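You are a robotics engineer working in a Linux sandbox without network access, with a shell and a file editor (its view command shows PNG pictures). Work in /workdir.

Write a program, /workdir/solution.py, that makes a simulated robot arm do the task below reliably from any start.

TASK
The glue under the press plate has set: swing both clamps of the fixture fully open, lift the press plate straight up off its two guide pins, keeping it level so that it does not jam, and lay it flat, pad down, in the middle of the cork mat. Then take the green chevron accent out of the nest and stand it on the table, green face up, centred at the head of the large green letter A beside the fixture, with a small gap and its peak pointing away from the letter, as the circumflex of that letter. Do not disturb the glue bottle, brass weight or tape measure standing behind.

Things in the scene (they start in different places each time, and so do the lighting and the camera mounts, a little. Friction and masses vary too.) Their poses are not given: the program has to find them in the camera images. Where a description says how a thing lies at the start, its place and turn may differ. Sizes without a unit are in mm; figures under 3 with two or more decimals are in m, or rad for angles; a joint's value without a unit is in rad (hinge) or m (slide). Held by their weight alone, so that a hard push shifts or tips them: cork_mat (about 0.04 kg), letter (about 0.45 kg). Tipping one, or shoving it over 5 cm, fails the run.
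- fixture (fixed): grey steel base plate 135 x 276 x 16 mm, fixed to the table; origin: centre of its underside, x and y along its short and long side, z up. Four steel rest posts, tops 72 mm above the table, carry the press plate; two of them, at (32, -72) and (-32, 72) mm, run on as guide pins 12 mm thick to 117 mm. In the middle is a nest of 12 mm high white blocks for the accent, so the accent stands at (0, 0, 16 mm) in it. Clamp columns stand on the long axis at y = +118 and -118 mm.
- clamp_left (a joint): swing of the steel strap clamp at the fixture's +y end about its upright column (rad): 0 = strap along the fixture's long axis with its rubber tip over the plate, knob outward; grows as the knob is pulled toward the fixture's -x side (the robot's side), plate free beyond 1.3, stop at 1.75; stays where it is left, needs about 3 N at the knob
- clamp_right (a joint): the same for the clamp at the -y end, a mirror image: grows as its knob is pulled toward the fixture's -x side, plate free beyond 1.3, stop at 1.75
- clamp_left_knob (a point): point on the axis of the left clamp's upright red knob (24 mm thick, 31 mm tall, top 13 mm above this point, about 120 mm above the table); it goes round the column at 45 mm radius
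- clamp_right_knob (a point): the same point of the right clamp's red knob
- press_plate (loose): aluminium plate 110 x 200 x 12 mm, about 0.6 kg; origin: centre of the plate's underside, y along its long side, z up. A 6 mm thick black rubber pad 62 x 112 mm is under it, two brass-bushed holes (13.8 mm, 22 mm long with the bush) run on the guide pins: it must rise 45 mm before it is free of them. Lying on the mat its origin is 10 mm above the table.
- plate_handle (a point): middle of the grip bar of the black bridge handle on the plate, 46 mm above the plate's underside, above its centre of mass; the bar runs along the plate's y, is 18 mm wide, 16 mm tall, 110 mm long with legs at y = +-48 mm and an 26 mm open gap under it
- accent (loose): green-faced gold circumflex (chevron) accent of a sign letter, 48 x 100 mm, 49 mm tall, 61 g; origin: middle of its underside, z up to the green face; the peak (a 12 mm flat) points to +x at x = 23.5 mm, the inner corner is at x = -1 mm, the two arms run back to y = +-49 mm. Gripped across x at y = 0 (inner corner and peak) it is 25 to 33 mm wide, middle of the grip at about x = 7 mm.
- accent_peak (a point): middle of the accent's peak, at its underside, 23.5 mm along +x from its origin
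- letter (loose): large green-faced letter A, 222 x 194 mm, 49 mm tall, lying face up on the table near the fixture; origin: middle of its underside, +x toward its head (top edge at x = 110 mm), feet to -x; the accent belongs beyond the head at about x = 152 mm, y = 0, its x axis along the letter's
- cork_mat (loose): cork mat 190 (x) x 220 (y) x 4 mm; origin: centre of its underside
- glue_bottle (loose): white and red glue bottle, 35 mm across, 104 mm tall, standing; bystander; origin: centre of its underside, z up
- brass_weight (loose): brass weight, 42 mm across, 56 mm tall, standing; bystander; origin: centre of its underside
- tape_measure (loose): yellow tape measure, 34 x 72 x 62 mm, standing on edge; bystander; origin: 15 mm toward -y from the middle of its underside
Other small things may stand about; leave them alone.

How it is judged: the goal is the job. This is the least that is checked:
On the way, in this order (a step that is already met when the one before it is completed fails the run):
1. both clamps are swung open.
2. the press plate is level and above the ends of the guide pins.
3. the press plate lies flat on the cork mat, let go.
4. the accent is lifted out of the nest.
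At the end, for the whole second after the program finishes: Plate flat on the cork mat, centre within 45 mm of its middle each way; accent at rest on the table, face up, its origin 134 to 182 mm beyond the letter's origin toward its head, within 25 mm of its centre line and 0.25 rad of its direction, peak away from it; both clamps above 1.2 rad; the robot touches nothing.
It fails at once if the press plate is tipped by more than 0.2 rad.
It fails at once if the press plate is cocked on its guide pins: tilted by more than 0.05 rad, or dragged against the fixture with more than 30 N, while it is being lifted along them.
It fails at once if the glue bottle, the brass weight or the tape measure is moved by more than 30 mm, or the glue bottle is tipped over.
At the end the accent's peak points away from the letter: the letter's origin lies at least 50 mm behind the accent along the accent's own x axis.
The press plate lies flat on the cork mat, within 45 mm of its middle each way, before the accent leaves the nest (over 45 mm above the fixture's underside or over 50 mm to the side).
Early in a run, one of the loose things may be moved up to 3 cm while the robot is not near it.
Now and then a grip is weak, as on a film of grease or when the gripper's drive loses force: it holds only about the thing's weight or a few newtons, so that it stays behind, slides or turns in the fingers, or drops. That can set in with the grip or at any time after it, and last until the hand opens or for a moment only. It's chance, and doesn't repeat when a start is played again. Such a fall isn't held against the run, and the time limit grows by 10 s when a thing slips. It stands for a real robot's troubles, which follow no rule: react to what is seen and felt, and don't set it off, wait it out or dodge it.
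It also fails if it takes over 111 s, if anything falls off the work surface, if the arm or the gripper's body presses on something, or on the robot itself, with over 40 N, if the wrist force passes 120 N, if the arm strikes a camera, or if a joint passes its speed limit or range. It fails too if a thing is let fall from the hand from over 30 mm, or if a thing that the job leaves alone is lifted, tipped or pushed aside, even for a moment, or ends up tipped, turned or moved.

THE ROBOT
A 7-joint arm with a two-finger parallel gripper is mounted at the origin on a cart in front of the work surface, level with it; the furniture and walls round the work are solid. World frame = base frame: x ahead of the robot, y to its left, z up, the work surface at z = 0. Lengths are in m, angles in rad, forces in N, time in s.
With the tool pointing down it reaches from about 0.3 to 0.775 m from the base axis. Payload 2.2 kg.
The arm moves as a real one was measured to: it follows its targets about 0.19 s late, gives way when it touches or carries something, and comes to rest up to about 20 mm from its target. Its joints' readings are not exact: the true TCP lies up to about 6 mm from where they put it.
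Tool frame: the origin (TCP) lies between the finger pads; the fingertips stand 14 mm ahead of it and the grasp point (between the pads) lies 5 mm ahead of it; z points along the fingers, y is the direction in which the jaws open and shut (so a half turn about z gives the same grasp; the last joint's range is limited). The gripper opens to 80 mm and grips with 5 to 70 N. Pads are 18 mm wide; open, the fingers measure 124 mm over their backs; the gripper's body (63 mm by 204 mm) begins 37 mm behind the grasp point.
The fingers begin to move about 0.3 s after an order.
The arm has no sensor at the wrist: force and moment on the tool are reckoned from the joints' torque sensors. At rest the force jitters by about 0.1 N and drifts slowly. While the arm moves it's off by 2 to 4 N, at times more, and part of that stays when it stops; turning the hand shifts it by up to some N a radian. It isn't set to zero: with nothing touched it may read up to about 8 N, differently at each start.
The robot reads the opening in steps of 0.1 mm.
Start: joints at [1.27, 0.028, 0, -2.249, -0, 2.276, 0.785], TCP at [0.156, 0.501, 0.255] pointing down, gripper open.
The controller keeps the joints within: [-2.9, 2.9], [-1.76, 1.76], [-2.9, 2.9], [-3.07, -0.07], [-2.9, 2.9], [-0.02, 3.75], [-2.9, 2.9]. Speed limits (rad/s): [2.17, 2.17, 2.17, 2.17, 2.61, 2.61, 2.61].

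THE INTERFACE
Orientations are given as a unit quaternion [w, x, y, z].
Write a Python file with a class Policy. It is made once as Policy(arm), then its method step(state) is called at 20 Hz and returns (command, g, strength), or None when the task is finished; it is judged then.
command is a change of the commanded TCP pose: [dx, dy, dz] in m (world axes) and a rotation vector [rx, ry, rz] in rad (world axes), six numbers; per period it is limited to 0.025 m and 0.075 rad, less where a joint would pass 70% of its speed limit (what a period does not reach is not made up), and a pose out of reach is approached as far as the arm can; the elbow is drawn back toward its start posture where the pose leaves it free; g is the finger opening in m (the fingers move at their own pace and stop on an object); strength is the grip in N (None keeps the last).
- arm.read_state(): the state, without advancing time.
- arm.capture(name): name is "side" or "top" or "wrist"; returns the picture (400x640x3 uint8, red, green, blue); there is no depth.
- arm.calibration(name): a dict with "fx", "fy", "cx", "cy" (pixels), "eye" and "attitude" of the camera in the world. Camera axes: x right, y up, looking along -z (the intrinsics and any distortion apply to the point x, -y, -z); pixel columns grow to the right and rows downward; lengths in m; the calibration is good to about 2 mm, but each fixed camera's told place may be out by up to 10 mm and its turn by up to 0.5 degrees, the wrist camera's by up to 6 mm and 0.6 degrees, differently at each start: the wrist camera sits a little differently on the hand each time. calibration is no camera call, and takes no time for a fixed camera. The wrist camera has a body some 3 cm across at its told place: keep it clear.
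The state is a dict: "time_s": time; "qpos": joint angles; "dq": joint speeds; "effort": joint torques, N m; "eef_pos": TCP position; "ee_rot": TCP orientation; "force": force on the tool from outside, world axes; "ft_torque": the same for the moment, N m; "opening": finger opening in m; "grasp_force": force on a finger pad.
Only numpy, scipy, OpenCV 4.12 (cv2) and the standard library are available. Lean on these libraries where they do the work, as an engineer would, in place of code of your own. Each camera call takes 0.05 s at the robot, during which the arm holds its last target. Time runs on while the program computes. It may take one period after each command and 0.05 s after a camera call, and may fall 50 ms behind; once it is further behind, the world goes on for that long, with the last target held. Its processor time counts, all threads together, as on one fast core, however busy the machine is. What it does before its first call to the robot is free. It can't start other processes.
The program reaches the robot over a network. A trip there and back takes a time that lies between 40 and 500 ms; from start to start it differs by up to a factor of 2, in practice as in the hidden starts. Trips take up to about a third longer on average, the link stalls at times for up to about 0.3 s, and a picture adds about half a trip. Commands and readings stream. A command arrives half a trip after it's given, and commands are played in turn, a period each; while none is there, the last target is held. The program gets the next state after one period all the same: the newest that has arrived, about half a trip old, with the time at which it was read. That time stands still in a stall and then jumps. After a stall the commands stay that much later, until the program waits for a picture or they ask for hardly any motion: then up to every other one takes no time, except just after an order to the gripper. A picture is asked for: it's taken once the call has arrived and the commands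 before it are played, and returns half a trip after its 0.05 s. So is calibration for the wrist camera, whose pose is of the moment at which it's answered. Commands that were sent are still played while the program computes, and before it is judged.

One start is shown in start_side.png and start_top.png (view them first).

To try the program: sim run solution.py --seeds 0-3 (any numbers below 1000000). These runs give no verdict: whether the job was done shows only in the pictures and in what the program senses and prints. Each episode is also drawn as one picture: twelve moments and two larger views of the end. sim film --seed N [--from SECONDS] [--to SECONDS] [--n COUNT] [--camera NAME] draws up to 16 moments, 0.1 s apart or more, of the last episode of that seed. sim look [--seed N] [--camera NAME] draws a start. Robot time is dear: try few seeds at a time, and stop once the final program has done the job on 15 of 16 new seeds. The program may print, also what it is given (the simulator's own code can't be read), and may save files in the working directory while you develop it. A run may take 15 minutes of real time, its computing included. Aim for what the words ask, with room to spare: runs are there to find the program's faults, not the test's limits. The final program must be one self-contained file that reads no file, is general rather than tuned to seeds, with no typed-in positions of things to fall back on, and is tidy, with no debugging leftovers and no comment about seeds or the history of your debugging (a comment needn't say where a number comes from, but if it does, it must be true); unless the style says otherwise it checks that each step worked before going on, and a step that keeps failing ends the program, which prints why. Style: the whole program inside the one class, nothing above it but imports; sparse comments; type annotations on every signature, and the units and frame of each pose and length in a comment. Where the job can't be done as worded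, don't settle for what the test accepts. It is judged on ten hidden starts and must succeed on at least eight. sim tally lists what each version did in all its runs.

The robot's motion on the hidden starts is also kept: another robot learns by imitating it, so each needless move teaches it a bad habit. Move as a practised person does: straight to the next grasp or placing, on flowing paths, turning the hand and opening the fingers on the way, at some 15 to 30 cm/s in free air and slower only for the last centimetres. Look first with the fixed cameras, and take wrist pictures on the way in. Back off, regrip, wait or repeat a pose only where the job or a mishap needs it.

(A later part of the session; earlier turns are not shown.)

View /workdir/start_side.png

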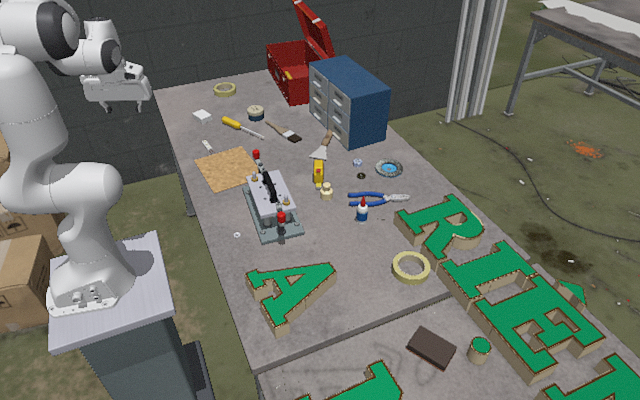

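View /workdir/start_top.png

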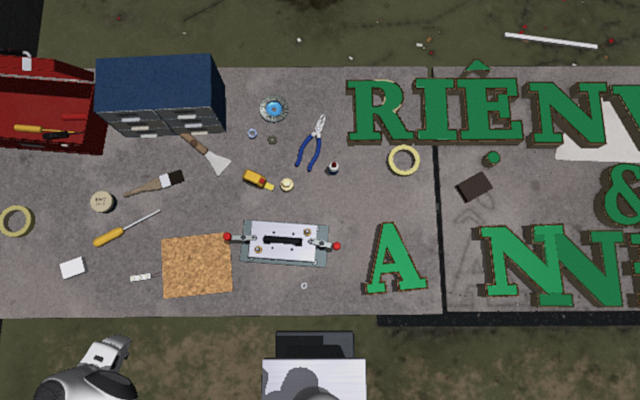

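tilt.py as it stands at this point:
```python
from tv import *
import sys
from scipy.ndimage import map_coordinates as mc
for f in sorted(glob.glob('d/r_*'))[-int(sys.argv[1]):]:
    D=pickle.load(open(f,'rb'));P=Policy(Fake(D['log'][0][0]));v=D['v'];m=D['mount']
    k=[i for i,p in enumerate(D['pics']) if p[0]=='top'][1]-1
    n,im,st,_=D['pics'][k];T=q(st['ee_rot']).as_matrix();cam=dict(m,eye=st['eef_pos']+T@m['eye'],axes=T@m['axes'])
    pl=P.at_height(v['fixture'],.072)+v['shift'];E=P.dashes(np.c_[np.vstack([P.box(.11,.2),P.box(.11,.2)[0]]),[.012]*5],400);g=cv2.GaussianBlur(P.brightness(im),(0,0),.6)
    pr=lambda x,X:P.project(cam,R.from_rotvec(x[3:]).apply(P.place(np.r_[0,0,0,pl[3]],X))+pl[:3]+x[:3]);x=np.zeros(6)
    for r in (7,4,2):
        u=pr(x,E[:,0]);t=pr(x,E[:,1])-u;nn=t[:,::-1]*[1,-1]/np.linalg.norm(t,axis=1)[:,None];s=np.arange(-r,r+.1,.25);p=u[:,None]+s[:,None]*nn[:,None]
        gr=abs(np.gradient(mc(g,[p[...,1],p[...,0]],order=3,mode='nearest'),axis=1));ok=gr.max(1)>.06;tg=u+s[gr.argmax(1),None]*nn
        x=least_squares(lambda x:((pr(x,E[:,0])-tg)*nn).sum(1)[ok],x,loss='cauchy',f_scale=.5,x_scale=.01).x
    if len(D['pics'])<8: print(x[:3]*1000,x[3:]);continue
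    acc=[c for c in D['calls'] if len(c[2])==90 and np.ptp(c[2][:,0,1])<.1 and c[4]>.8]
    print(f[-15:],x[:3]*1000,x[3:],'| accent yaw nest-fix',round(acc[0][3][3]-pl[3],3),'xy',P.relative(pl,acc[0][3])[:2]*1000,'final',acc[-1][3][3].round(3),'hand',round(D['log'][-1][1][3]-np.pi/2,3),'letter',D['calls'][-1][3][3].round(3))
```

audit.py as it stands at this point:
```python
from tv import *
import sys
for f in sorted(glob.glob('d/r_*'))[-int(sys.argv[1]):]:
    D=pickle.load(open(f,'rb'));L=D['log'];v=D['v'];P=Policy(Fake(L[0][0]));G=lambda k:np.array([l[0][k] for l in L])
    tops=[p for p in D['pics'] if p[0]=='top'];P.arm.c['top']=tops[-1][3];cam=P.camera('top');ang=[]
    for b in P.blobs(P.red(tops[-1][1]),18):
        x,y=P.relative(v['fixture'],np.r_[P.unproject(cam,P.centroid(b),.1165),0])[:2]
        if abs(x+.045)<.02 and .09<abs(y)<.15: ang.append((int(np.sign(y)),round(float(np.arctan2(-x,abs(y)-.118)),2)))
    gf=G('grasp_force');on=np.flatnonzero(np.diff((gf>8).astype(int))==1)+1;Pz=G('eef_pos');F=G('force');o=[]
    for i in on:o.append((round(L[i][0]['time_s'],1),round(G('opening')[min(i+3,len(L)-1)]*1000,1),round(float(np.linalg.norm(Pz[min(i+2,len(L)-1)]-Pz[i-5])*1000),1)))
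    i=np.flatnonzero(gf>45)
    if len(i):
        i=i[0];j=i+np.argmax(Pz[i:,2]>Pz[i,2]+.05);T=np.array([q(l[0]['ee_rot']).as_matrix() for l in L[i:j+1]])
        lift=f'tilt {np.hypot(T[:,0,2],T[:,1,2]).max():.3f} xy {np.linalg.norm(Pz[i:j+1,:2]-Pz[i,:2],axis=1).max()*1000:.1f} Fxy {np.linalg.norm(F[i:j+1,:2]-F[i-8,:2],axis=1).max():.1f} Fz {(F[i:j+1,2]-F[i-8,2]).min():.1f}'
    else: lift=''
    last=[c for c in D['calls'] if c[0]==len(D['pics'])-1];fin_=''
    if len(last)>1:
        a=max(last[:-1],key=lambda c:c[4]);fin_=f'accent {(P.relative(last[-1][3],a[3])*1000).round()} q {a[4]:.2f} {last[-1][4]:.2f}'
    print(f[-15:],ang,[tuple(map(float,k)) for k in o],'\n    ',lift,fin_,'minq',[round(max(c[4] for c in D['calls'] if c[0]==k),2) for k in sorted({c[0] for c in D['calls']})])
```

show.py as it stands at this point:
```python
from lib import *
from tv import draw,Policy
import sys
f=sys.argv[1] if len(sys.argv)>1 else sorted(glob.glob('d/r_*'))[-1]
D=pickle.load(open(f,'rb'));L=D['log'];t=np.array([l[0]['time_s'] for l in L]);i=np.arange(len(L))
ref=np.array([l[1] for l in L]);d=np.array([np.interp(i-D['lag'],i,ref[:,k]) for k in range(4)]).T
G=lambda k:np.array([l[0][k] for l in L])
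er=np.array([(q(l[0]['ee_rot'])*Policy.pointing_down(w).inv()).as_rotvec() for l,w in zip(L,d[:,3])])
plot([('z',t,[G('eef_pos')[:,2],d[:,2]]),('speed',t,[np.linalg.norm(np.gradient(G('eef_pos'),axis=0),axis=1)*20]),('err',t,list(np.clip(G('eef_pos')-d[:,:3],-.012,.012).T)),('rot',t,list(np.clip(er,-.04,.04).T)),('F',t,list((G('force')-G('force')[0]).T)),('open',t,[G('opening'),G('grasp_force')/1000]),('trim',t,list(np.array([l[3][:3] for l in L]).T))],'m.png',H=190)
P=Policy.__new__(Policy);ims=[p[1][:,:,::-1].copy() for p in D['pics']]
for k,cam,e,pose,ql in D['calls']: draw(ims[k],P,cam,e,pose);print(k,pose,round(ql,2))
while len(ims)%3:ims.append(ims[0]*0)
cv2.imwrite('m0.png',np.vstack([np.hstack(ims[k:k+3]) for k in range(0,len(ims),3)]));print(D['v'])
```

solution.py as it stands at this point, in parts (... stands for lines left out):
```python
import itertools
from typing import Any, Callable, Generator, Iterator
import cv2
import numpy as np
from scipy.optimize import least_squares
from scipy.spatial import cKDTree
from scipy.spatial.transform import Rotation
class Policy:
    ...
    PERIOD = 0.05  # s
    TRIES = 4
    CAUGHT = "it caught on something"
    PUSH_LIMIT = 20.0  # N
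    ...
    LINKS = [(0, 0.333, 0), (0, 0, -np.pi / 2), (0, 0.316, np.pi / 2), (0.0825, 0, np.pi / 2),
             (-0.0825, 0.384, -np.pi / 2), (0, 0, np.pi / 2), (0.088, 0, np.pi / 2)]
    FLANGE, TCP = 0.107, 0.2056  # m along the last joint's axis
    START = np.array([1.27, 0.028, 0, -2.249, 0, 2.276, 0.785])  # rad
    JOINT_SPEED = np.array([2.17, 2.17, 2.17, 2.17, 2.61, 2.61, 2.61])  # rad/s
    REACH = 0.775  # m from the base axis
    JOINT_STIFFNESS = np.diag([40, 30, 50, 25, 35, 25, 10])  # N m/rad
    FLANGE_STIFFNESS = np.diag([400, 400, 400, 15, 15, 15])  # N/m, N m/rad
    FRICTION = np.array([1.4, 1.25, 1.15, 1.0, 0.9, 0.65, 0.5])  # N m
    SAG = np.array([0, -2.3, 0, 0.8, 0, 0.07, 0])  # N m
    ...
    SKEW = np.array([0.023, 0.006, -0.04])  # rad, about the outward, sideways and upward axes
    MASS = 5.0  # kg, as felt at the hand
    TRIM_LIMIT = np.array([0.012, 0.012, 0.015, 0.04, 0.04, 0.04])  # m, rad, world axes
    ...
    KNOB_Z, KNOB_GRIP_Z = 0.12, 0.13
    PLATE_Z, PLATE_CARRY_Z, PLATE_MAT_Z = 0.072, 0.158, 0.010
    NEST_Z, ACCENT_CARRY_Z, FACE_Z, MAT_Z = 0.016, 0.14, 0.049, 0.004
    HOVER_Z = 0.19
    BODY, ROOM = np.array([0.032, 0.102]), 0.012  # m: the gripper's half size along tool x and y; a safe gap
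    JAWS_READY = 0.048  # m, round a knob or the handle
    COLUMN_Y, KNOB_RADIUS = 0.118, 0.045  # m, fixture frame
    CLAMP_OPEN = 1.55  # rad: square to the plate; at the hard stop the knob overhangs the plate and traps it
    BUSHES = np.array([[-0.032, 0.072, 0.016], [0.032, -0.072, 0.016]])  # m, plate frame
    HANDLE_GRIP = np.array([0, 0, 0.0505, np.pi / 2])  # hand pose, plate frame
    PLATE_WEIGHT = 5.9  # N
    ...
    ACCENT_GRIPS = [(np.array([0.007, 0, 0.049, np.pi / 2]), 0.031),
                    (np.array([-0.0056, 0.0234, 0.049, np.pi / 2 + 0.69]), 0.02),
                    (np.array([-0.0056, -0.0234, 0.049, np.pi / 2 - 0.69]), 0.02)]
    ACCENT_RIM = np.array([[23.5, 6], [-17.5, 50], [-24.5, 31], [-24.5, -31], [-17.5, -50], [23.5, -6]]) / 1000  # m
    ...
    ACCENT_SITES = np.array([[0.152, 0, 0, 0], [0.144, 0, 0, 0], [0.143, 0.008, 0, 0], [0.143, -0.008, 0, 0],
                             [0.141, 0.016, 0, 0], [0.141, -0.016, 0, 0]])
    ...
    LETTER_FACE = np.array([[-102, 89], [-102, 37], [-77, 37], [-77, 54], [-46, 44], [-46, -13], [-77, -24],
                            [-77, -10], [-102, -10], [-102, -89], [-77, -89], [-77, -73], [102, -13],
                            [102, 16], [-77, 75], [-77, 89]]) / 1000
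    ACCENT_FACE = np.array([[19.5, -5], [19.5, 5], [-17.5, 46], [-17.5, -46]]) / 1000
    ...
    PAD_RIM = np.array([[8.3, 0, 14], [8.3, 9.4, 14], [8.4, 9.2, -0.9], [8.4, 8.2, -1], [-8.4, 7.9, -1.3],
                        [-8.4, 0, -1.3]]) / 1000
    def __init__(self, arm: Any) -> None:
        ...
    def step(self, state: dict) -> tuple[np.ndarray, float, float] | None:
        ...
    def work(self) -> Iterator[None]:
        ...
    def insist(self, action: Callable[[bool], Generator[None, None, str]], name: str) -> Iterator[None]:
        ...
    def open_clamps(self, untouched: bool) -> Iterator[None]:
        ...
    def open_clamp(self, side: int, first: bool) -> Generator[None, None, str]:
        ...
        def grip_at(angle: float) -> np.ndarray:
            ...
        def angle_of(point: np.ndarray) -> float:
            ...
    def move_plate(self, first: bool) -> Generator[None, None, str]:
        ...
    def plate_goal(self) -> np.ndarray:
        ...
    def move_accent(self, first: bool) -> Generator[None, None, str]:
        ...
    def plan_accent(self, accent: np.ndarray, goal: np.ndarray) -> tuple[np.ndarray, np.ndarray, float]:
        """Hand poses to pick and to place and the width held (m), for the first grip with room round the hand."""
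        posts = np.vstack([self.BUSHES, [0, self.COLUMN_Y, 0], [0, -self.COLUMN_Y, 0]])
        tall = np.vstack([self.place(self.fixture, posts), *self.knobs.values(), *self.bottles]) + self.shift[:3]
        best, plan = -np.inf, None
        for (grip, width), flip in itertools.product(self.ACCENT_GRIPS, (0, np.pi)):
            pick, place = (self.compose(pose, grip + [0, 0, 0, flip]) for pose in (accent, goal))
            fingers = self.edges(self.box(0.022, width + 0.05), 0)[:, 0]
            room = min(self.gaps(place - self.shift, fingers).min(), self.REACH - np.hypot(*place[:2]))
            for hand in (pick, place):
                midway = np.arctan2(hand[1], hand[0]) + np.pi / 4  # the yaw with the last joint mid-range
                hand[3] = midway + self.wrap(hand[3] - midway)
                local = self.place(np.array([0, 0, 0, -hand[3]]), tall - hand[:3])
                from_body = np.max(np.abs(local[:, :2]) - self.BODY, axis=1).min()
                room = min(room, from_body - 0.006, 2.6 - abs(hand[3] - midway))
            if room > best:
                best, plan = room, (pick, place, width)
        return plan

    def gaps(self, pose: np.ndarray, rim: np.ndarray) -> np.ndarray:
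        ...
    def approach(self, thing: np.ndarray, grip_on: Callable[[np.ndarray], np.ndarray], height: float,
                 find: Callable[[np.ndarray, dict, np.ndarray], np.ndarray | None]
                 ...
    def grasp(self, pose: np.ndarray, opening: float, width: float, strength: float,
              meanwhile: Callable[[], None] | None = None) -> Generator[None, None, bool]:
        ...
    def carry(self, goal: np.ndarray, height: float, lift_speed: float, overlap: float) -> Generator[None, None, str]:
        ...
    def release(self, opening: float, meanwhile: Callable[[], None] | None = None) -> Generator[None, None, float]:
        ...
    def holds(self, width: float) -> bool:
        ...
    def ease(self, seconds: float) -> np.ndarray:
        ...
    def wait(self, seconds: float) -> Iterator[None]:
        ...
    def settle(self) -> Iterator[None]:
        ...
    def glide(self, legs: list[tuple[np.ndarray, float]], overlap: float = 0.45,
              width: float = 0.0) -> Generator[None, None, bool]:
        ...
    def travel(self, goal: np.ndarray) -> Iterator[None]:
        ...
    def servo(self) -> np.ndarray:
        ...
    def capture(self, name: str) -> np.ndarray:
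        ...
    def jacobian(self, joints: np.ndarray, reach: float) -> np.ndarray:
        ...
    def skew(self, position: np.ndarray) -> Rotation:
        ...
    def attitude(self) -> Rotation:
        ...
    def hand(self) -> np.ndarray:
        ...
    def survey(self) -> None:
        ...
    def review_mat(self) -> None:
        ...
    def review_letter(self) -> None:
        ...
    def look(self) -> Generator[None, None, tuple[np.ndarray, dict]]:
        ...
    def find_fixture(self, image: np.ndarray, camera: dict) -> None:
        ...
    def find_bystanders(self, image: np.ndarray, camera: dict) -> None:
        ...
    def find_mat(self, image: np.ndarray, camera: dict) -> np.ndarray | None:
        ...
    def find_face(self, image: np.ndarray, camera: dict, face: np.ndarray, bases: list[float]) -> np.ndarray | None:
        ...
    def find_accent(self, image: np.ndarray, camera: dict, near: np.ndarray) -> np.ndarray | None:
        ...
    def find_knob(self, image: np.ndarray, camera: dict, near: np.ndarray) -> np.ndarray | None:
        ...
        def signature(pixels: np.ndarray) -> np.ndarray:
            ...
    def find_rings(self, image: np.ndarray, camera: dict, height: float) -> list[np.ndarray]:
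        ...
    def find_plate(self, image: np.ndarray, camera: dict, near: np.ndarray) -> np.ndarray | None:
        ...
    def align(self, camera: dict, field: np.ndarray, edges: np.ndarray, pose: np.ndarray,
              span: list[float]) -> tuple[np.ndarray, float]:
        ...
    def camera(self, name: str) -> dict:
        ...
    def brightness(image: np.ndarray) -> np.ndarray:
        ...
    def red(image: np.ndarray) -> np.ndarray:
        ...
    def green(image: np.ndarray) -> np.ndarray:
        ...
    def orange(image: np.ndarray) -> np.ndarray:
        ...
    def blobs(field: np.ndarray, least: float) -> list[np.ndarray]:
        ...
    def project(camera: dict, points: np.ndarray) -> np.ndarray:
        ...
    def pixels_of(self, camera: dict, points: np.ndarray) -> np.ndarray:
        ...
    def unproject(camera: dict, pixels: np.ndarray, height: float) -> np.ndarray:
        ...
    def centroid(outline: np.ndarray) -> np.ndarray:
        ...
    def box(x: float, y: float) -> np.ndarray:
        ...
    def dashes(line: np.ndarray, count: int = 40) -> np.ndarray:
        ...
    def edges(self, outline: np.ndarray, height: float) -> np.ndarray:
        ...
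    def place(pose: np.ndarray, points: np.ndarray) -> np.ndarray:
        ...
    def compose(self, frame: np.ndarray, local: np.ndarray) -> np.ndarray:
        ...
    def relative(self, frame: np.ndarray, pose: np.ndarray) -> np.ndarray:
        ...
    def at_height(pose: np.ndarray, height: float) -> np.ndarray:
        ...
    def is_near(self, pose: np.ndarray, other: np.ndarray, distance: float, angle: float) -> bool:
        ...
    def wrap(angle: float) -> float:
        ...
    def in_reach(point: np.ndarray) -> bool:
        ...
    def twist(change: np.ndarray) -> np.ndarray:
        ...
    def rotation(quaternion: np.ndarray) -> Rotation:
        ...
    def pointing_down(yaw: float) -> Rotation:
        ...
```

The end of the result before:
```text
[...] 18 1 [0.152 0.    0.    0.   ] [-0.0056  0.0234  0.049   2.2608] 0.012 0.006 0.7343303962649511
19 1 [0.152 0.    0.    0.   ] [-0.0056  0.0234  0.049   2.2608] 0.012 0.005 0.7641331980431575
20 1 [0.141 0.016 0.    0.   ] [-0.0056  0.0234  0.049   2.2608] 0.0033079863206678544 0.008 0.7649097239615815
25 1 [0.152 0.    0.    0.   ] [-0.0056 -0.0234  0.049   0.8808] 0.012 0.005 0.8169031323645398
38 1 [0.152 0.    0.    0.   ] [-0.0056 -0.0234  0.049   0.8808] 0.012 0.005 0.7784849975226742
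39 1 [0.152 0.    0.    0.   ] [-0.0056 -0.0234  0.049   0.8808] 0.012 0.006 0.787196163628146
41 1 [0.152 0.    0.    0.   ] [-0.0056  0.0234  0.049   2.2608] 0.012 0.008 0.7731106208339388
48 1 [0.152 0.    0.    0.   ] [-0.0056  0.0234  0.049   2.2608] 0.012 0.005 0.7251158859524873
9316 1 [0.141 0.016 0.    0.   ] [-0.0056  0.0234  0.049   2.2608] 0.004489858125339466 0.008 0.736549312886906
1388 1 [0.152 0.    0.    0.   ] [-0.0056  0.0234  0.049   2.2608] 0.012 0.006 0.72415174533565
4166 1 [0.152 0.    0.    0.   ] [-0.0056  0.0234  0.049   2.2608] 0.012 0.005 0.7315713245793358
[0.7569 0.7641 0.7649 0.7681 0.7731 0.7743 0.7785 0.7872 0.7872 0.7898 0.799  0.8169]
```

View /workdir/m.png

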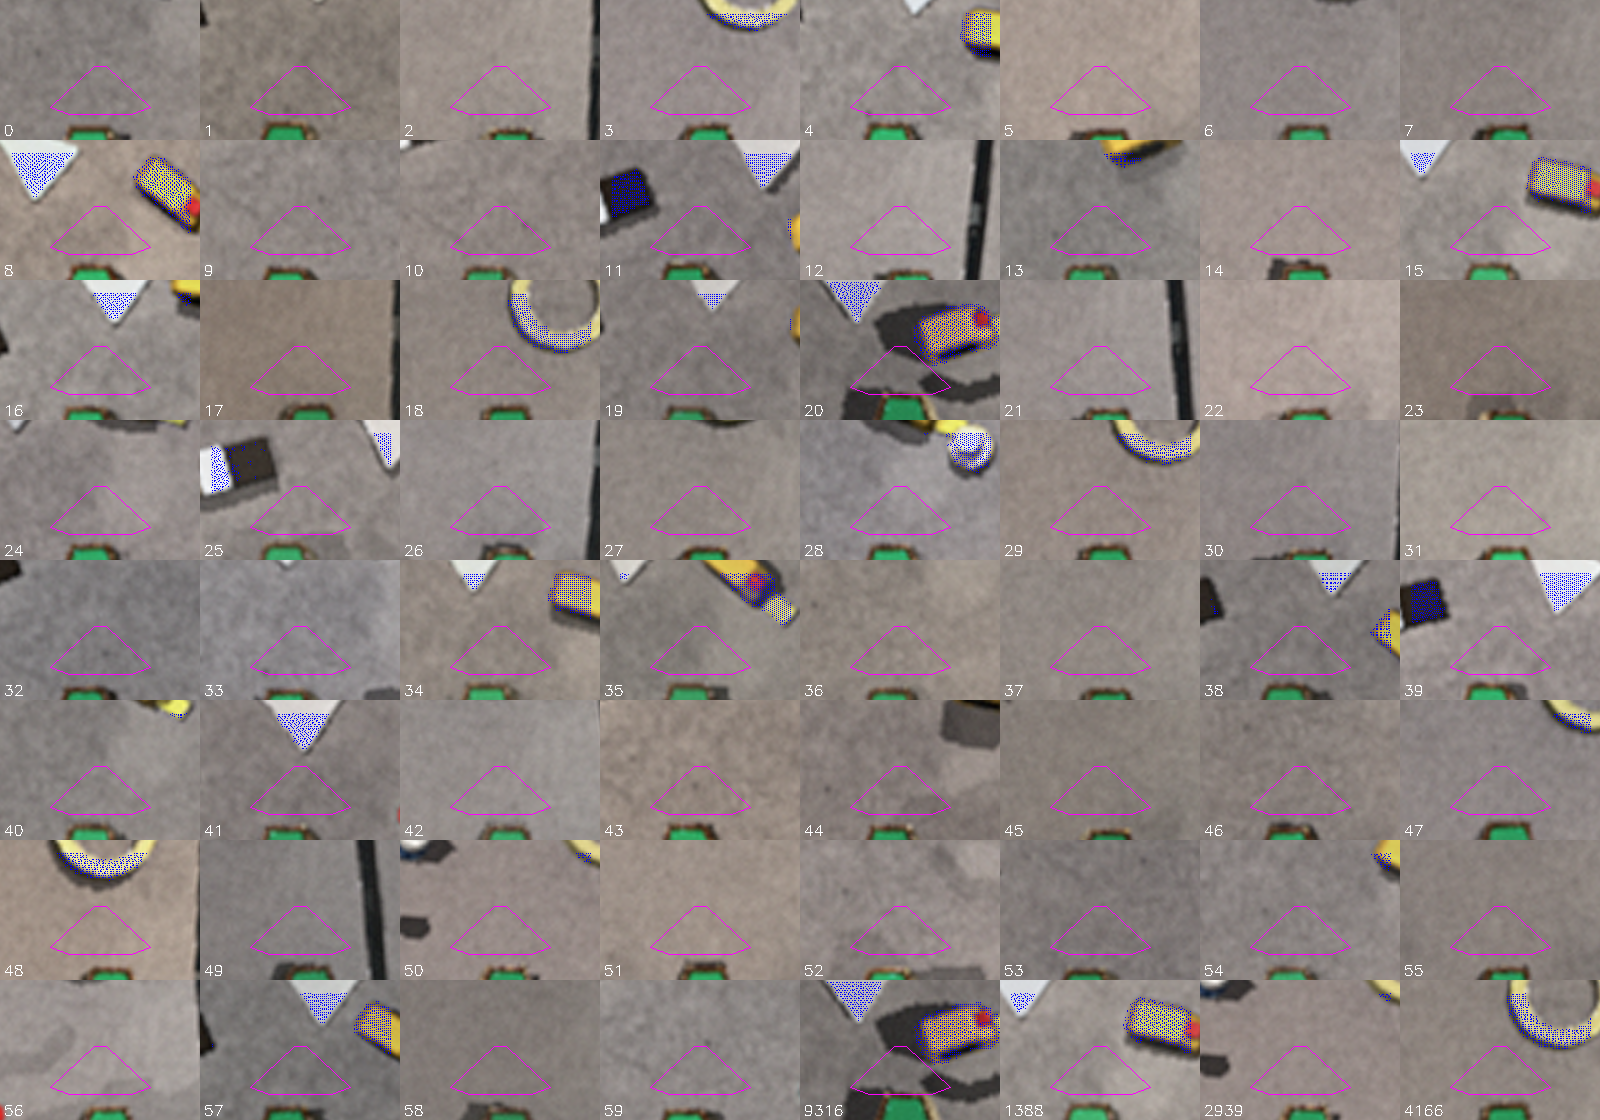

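```bash
cd /workdir; python3 - <<'E'
exec(open('ed.py').read())
rep("best, plan = -np.inf, None","plans = []")
rep("room = min(self.gaps(place - self.shift, fingers).min(), self.REACH - np.hypot(*place[:2]))","room = self.gaps(place - self.shift, fingers).min()")
rep('''            if room > best:
                best, plan = room, (pick, place, width)
        return plan
''','''            plans.append(((room, np.hypot(*place[:2]) < self.REACH - self.ROOM), (pick, place, width)))
        return max(plans, key=lambda plan: plan[0])[1]
''')
rep("for the first grip with room round the hand.","for the first grip with room and reach.")
save()
E
sed -i 's/^    T=q(st\[.ee_rot.\]).as_matrix()//; s/n,im,st,_=D\[.pics.\]\[k\];T=q(st\[.ee_rot.\]).as_matrix()/n,im,st,_=D["pics"][k];P.state=st;T=P.attitude().as_matrix()/' tilt.py
sed -i "s/T=np.array(\[q(l\[0\]\['ee_rot'\]).as_matrix()/T=np.array([(P.skew(l[0]['eef_pos'])*q(l[0]['ee_rot'])).as_matrix()/; s/,.1165),0\])/,.126),0])/; s/'minq'/'r',np.hypot(*v['accent'][:2]).round(3),'minq'/" audit.py
sed -i "s/er=np.array(\[(q(l/er=np.array([(Policy.__new__(Policy).skew(l[0]['eef_pos'])*q(l/" show.py
for s in 25 39 15 18; do sim run dev.py --seeds $s; done; python3 audit.py 4; python3 tilt.py 4; sim tally | tail -2
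```

```text
seed 25: ran (34.91 s)
  peaks (forces smoothed over 0.04 s; joint_speed as a share of its limit): {'wrist_N': 22.61, 'joint_speed': 0.49}
  printed:
    Done.
    /workdir/d/r_17992247908.pkl lag 8 shift [0.0145 0.0037 0.001  0.0057] mount [ 0.0788 -0.0114 -0.0749]
seed 25 drawn, picture: /workdir/pics/film_15_25.png
1 run
seed 39: ran (37.14 s)
  peaks (forces smoothed over 0.04 s; joint_speed as a share of its limit): {'wrist_N': 28.67, 'joint_speed': 0.49}
  printed:
    Done.
    /workdir/d/r_17992249323.pkl lag 9 shift [0.0041 0.0035 0.0021 0.0022] mount [ 0.0737 -0.0176 -0.076 ]
seed 39 drawn, picture: /workdir/pics/film_16_39.png
1 run
seed 15: ran (33.78 s)
  peaks (forces smoothed over 0.04 s; joint_speed as a share of its limit): {'wrist_N': 8.93, 'joint_speed': 0.47}
  printed:
    Done.
    /workdir/d/r_17992250569.pkl lag 8 shift [ 0.0064 -0.0069  0.0043 -0.0029] mount [ 0.0744 -0.0096 -0.0721]
seed 15 drawn, picture: /workdir/pics/film_17_15.png
1 run
seed 18: ran (34.18 s)
  peaks (forces smoothed over 0.04 s; joint_speed as a share of its limit): {'wrist_N': 13.25, 'joint_speed': 0.48}
  printed:
    Done.
    /workdir/d/r_17992252174.pkl lag 9 shift [ 0.0055 -0.0035  0.0014  0.001 ] mount [ 0.0791 -0.0157 -0.0713]
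seed 18 drawn, picture: /workdir/pics/film_18_18.png
1 run
17992247908.pkl [(-1, 1.59), (1, 1.56)] [(4.9, 23.3, 1.4), (11.0, 23.3, 1.2), (16.7, 17.7, 0.3), (26.7, 20.1, 0.2)] 
     tilt 0.004 xy 2.7 Fxy 1.6 Fz -6.1 accent [150.  -1.   0.   8.] q 0.86 0.83 r 0.796 minq [0.98, 0.82, 0.92, 0.98, 0.92, 0.86]
17992249323.pkl [(-1, 1.55), (1, 1.55)] [(5.2, 23.5, 0.5), (11.6, 23.5, 0.4), (17.6, 17.8, 0.8), (28.8, 29.7, 0.3)] 
     tilt 0.004 xy 2.6 Fxy 1.3 Fz -7.6 accent [161.  -7.   0.  39.] q 0.86 0.91 r 0.795 minq [0.99, 0.94, 0.92, 0.99, 0.91, 0.91]
17992250569.pkl [(-1, 1.5), (1, 1.56)] [(5.5, 23.5, 0.6), (11.6, 23.5, 0.7), (17.2, 17.7, 1.5), (26.5, 20.3, 0.1)] 
     tilt 0.005 xy 2.3 Fxy 1.8 Fz -7.3 accent [151.  -2.   0. -30.] q 0.90 0.61 r 0.726 minq [0.97, 0.89, 0.59, 0.97, 0.9, 0.9]
17992252174.pkl [(-1, 1.6), (1, 1.56)] [(5.2, 23.5, 0.8), (11.3, 23.5, 2.1), (17.1, 17.8, 2.4), (26.5, 20.7, 0.4)] 
     tilt 0.006 xy 1.4 Fxy 1.7 Fz -7.5 accent [146.   8.   0.  -3.] q 0.89 1.00 r 0.761 minq [0.99, 0.96, 0.46, 0.99, 0.9, 1.0]
17992247908.pkl [ 0.1215 -0.0559  0.0364] [ 0.0055  0.0021 -0.003 ] | accent yaw nest-fix -0.013 xy [ 0.2704 -0.319 ] final 0.069 hand 0.766 letter 0.061
17992249323.pkl [ 0.1375 -0.2893 -0.9914] [-0.0034 -0.002  -0.0016] | accent yaw nest-fix -0.02 xy [-0.5071 -0.3525] final 0.14 hand 0.115 letter 0.101
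17992250569.pkl [-0.2664 -0.3993 -3.1624] [-0.0096  0.0019 -0.0028] | accent yaw nest-fix -0.014 xy [1.2701 0.4986] final -0.083 hand 0.618 letter -0.053
17992252174.pkl [ 0.1936 -0.1284 -0.4668] [ 0.0014 -0.0061 -0.0018] | accent yaw nest-fix -0.017 xy [ 0.1454 -0.8975] final 0.018 hand 0.73 letter 0.021
version 8, dev.py: 4 runs, on seeds 15,18,25,39; peak wrist force 29 N, highest fall 0 mm, largest shift of a thing to be left alone 0 mm
The program as it stands hasn't run.
```

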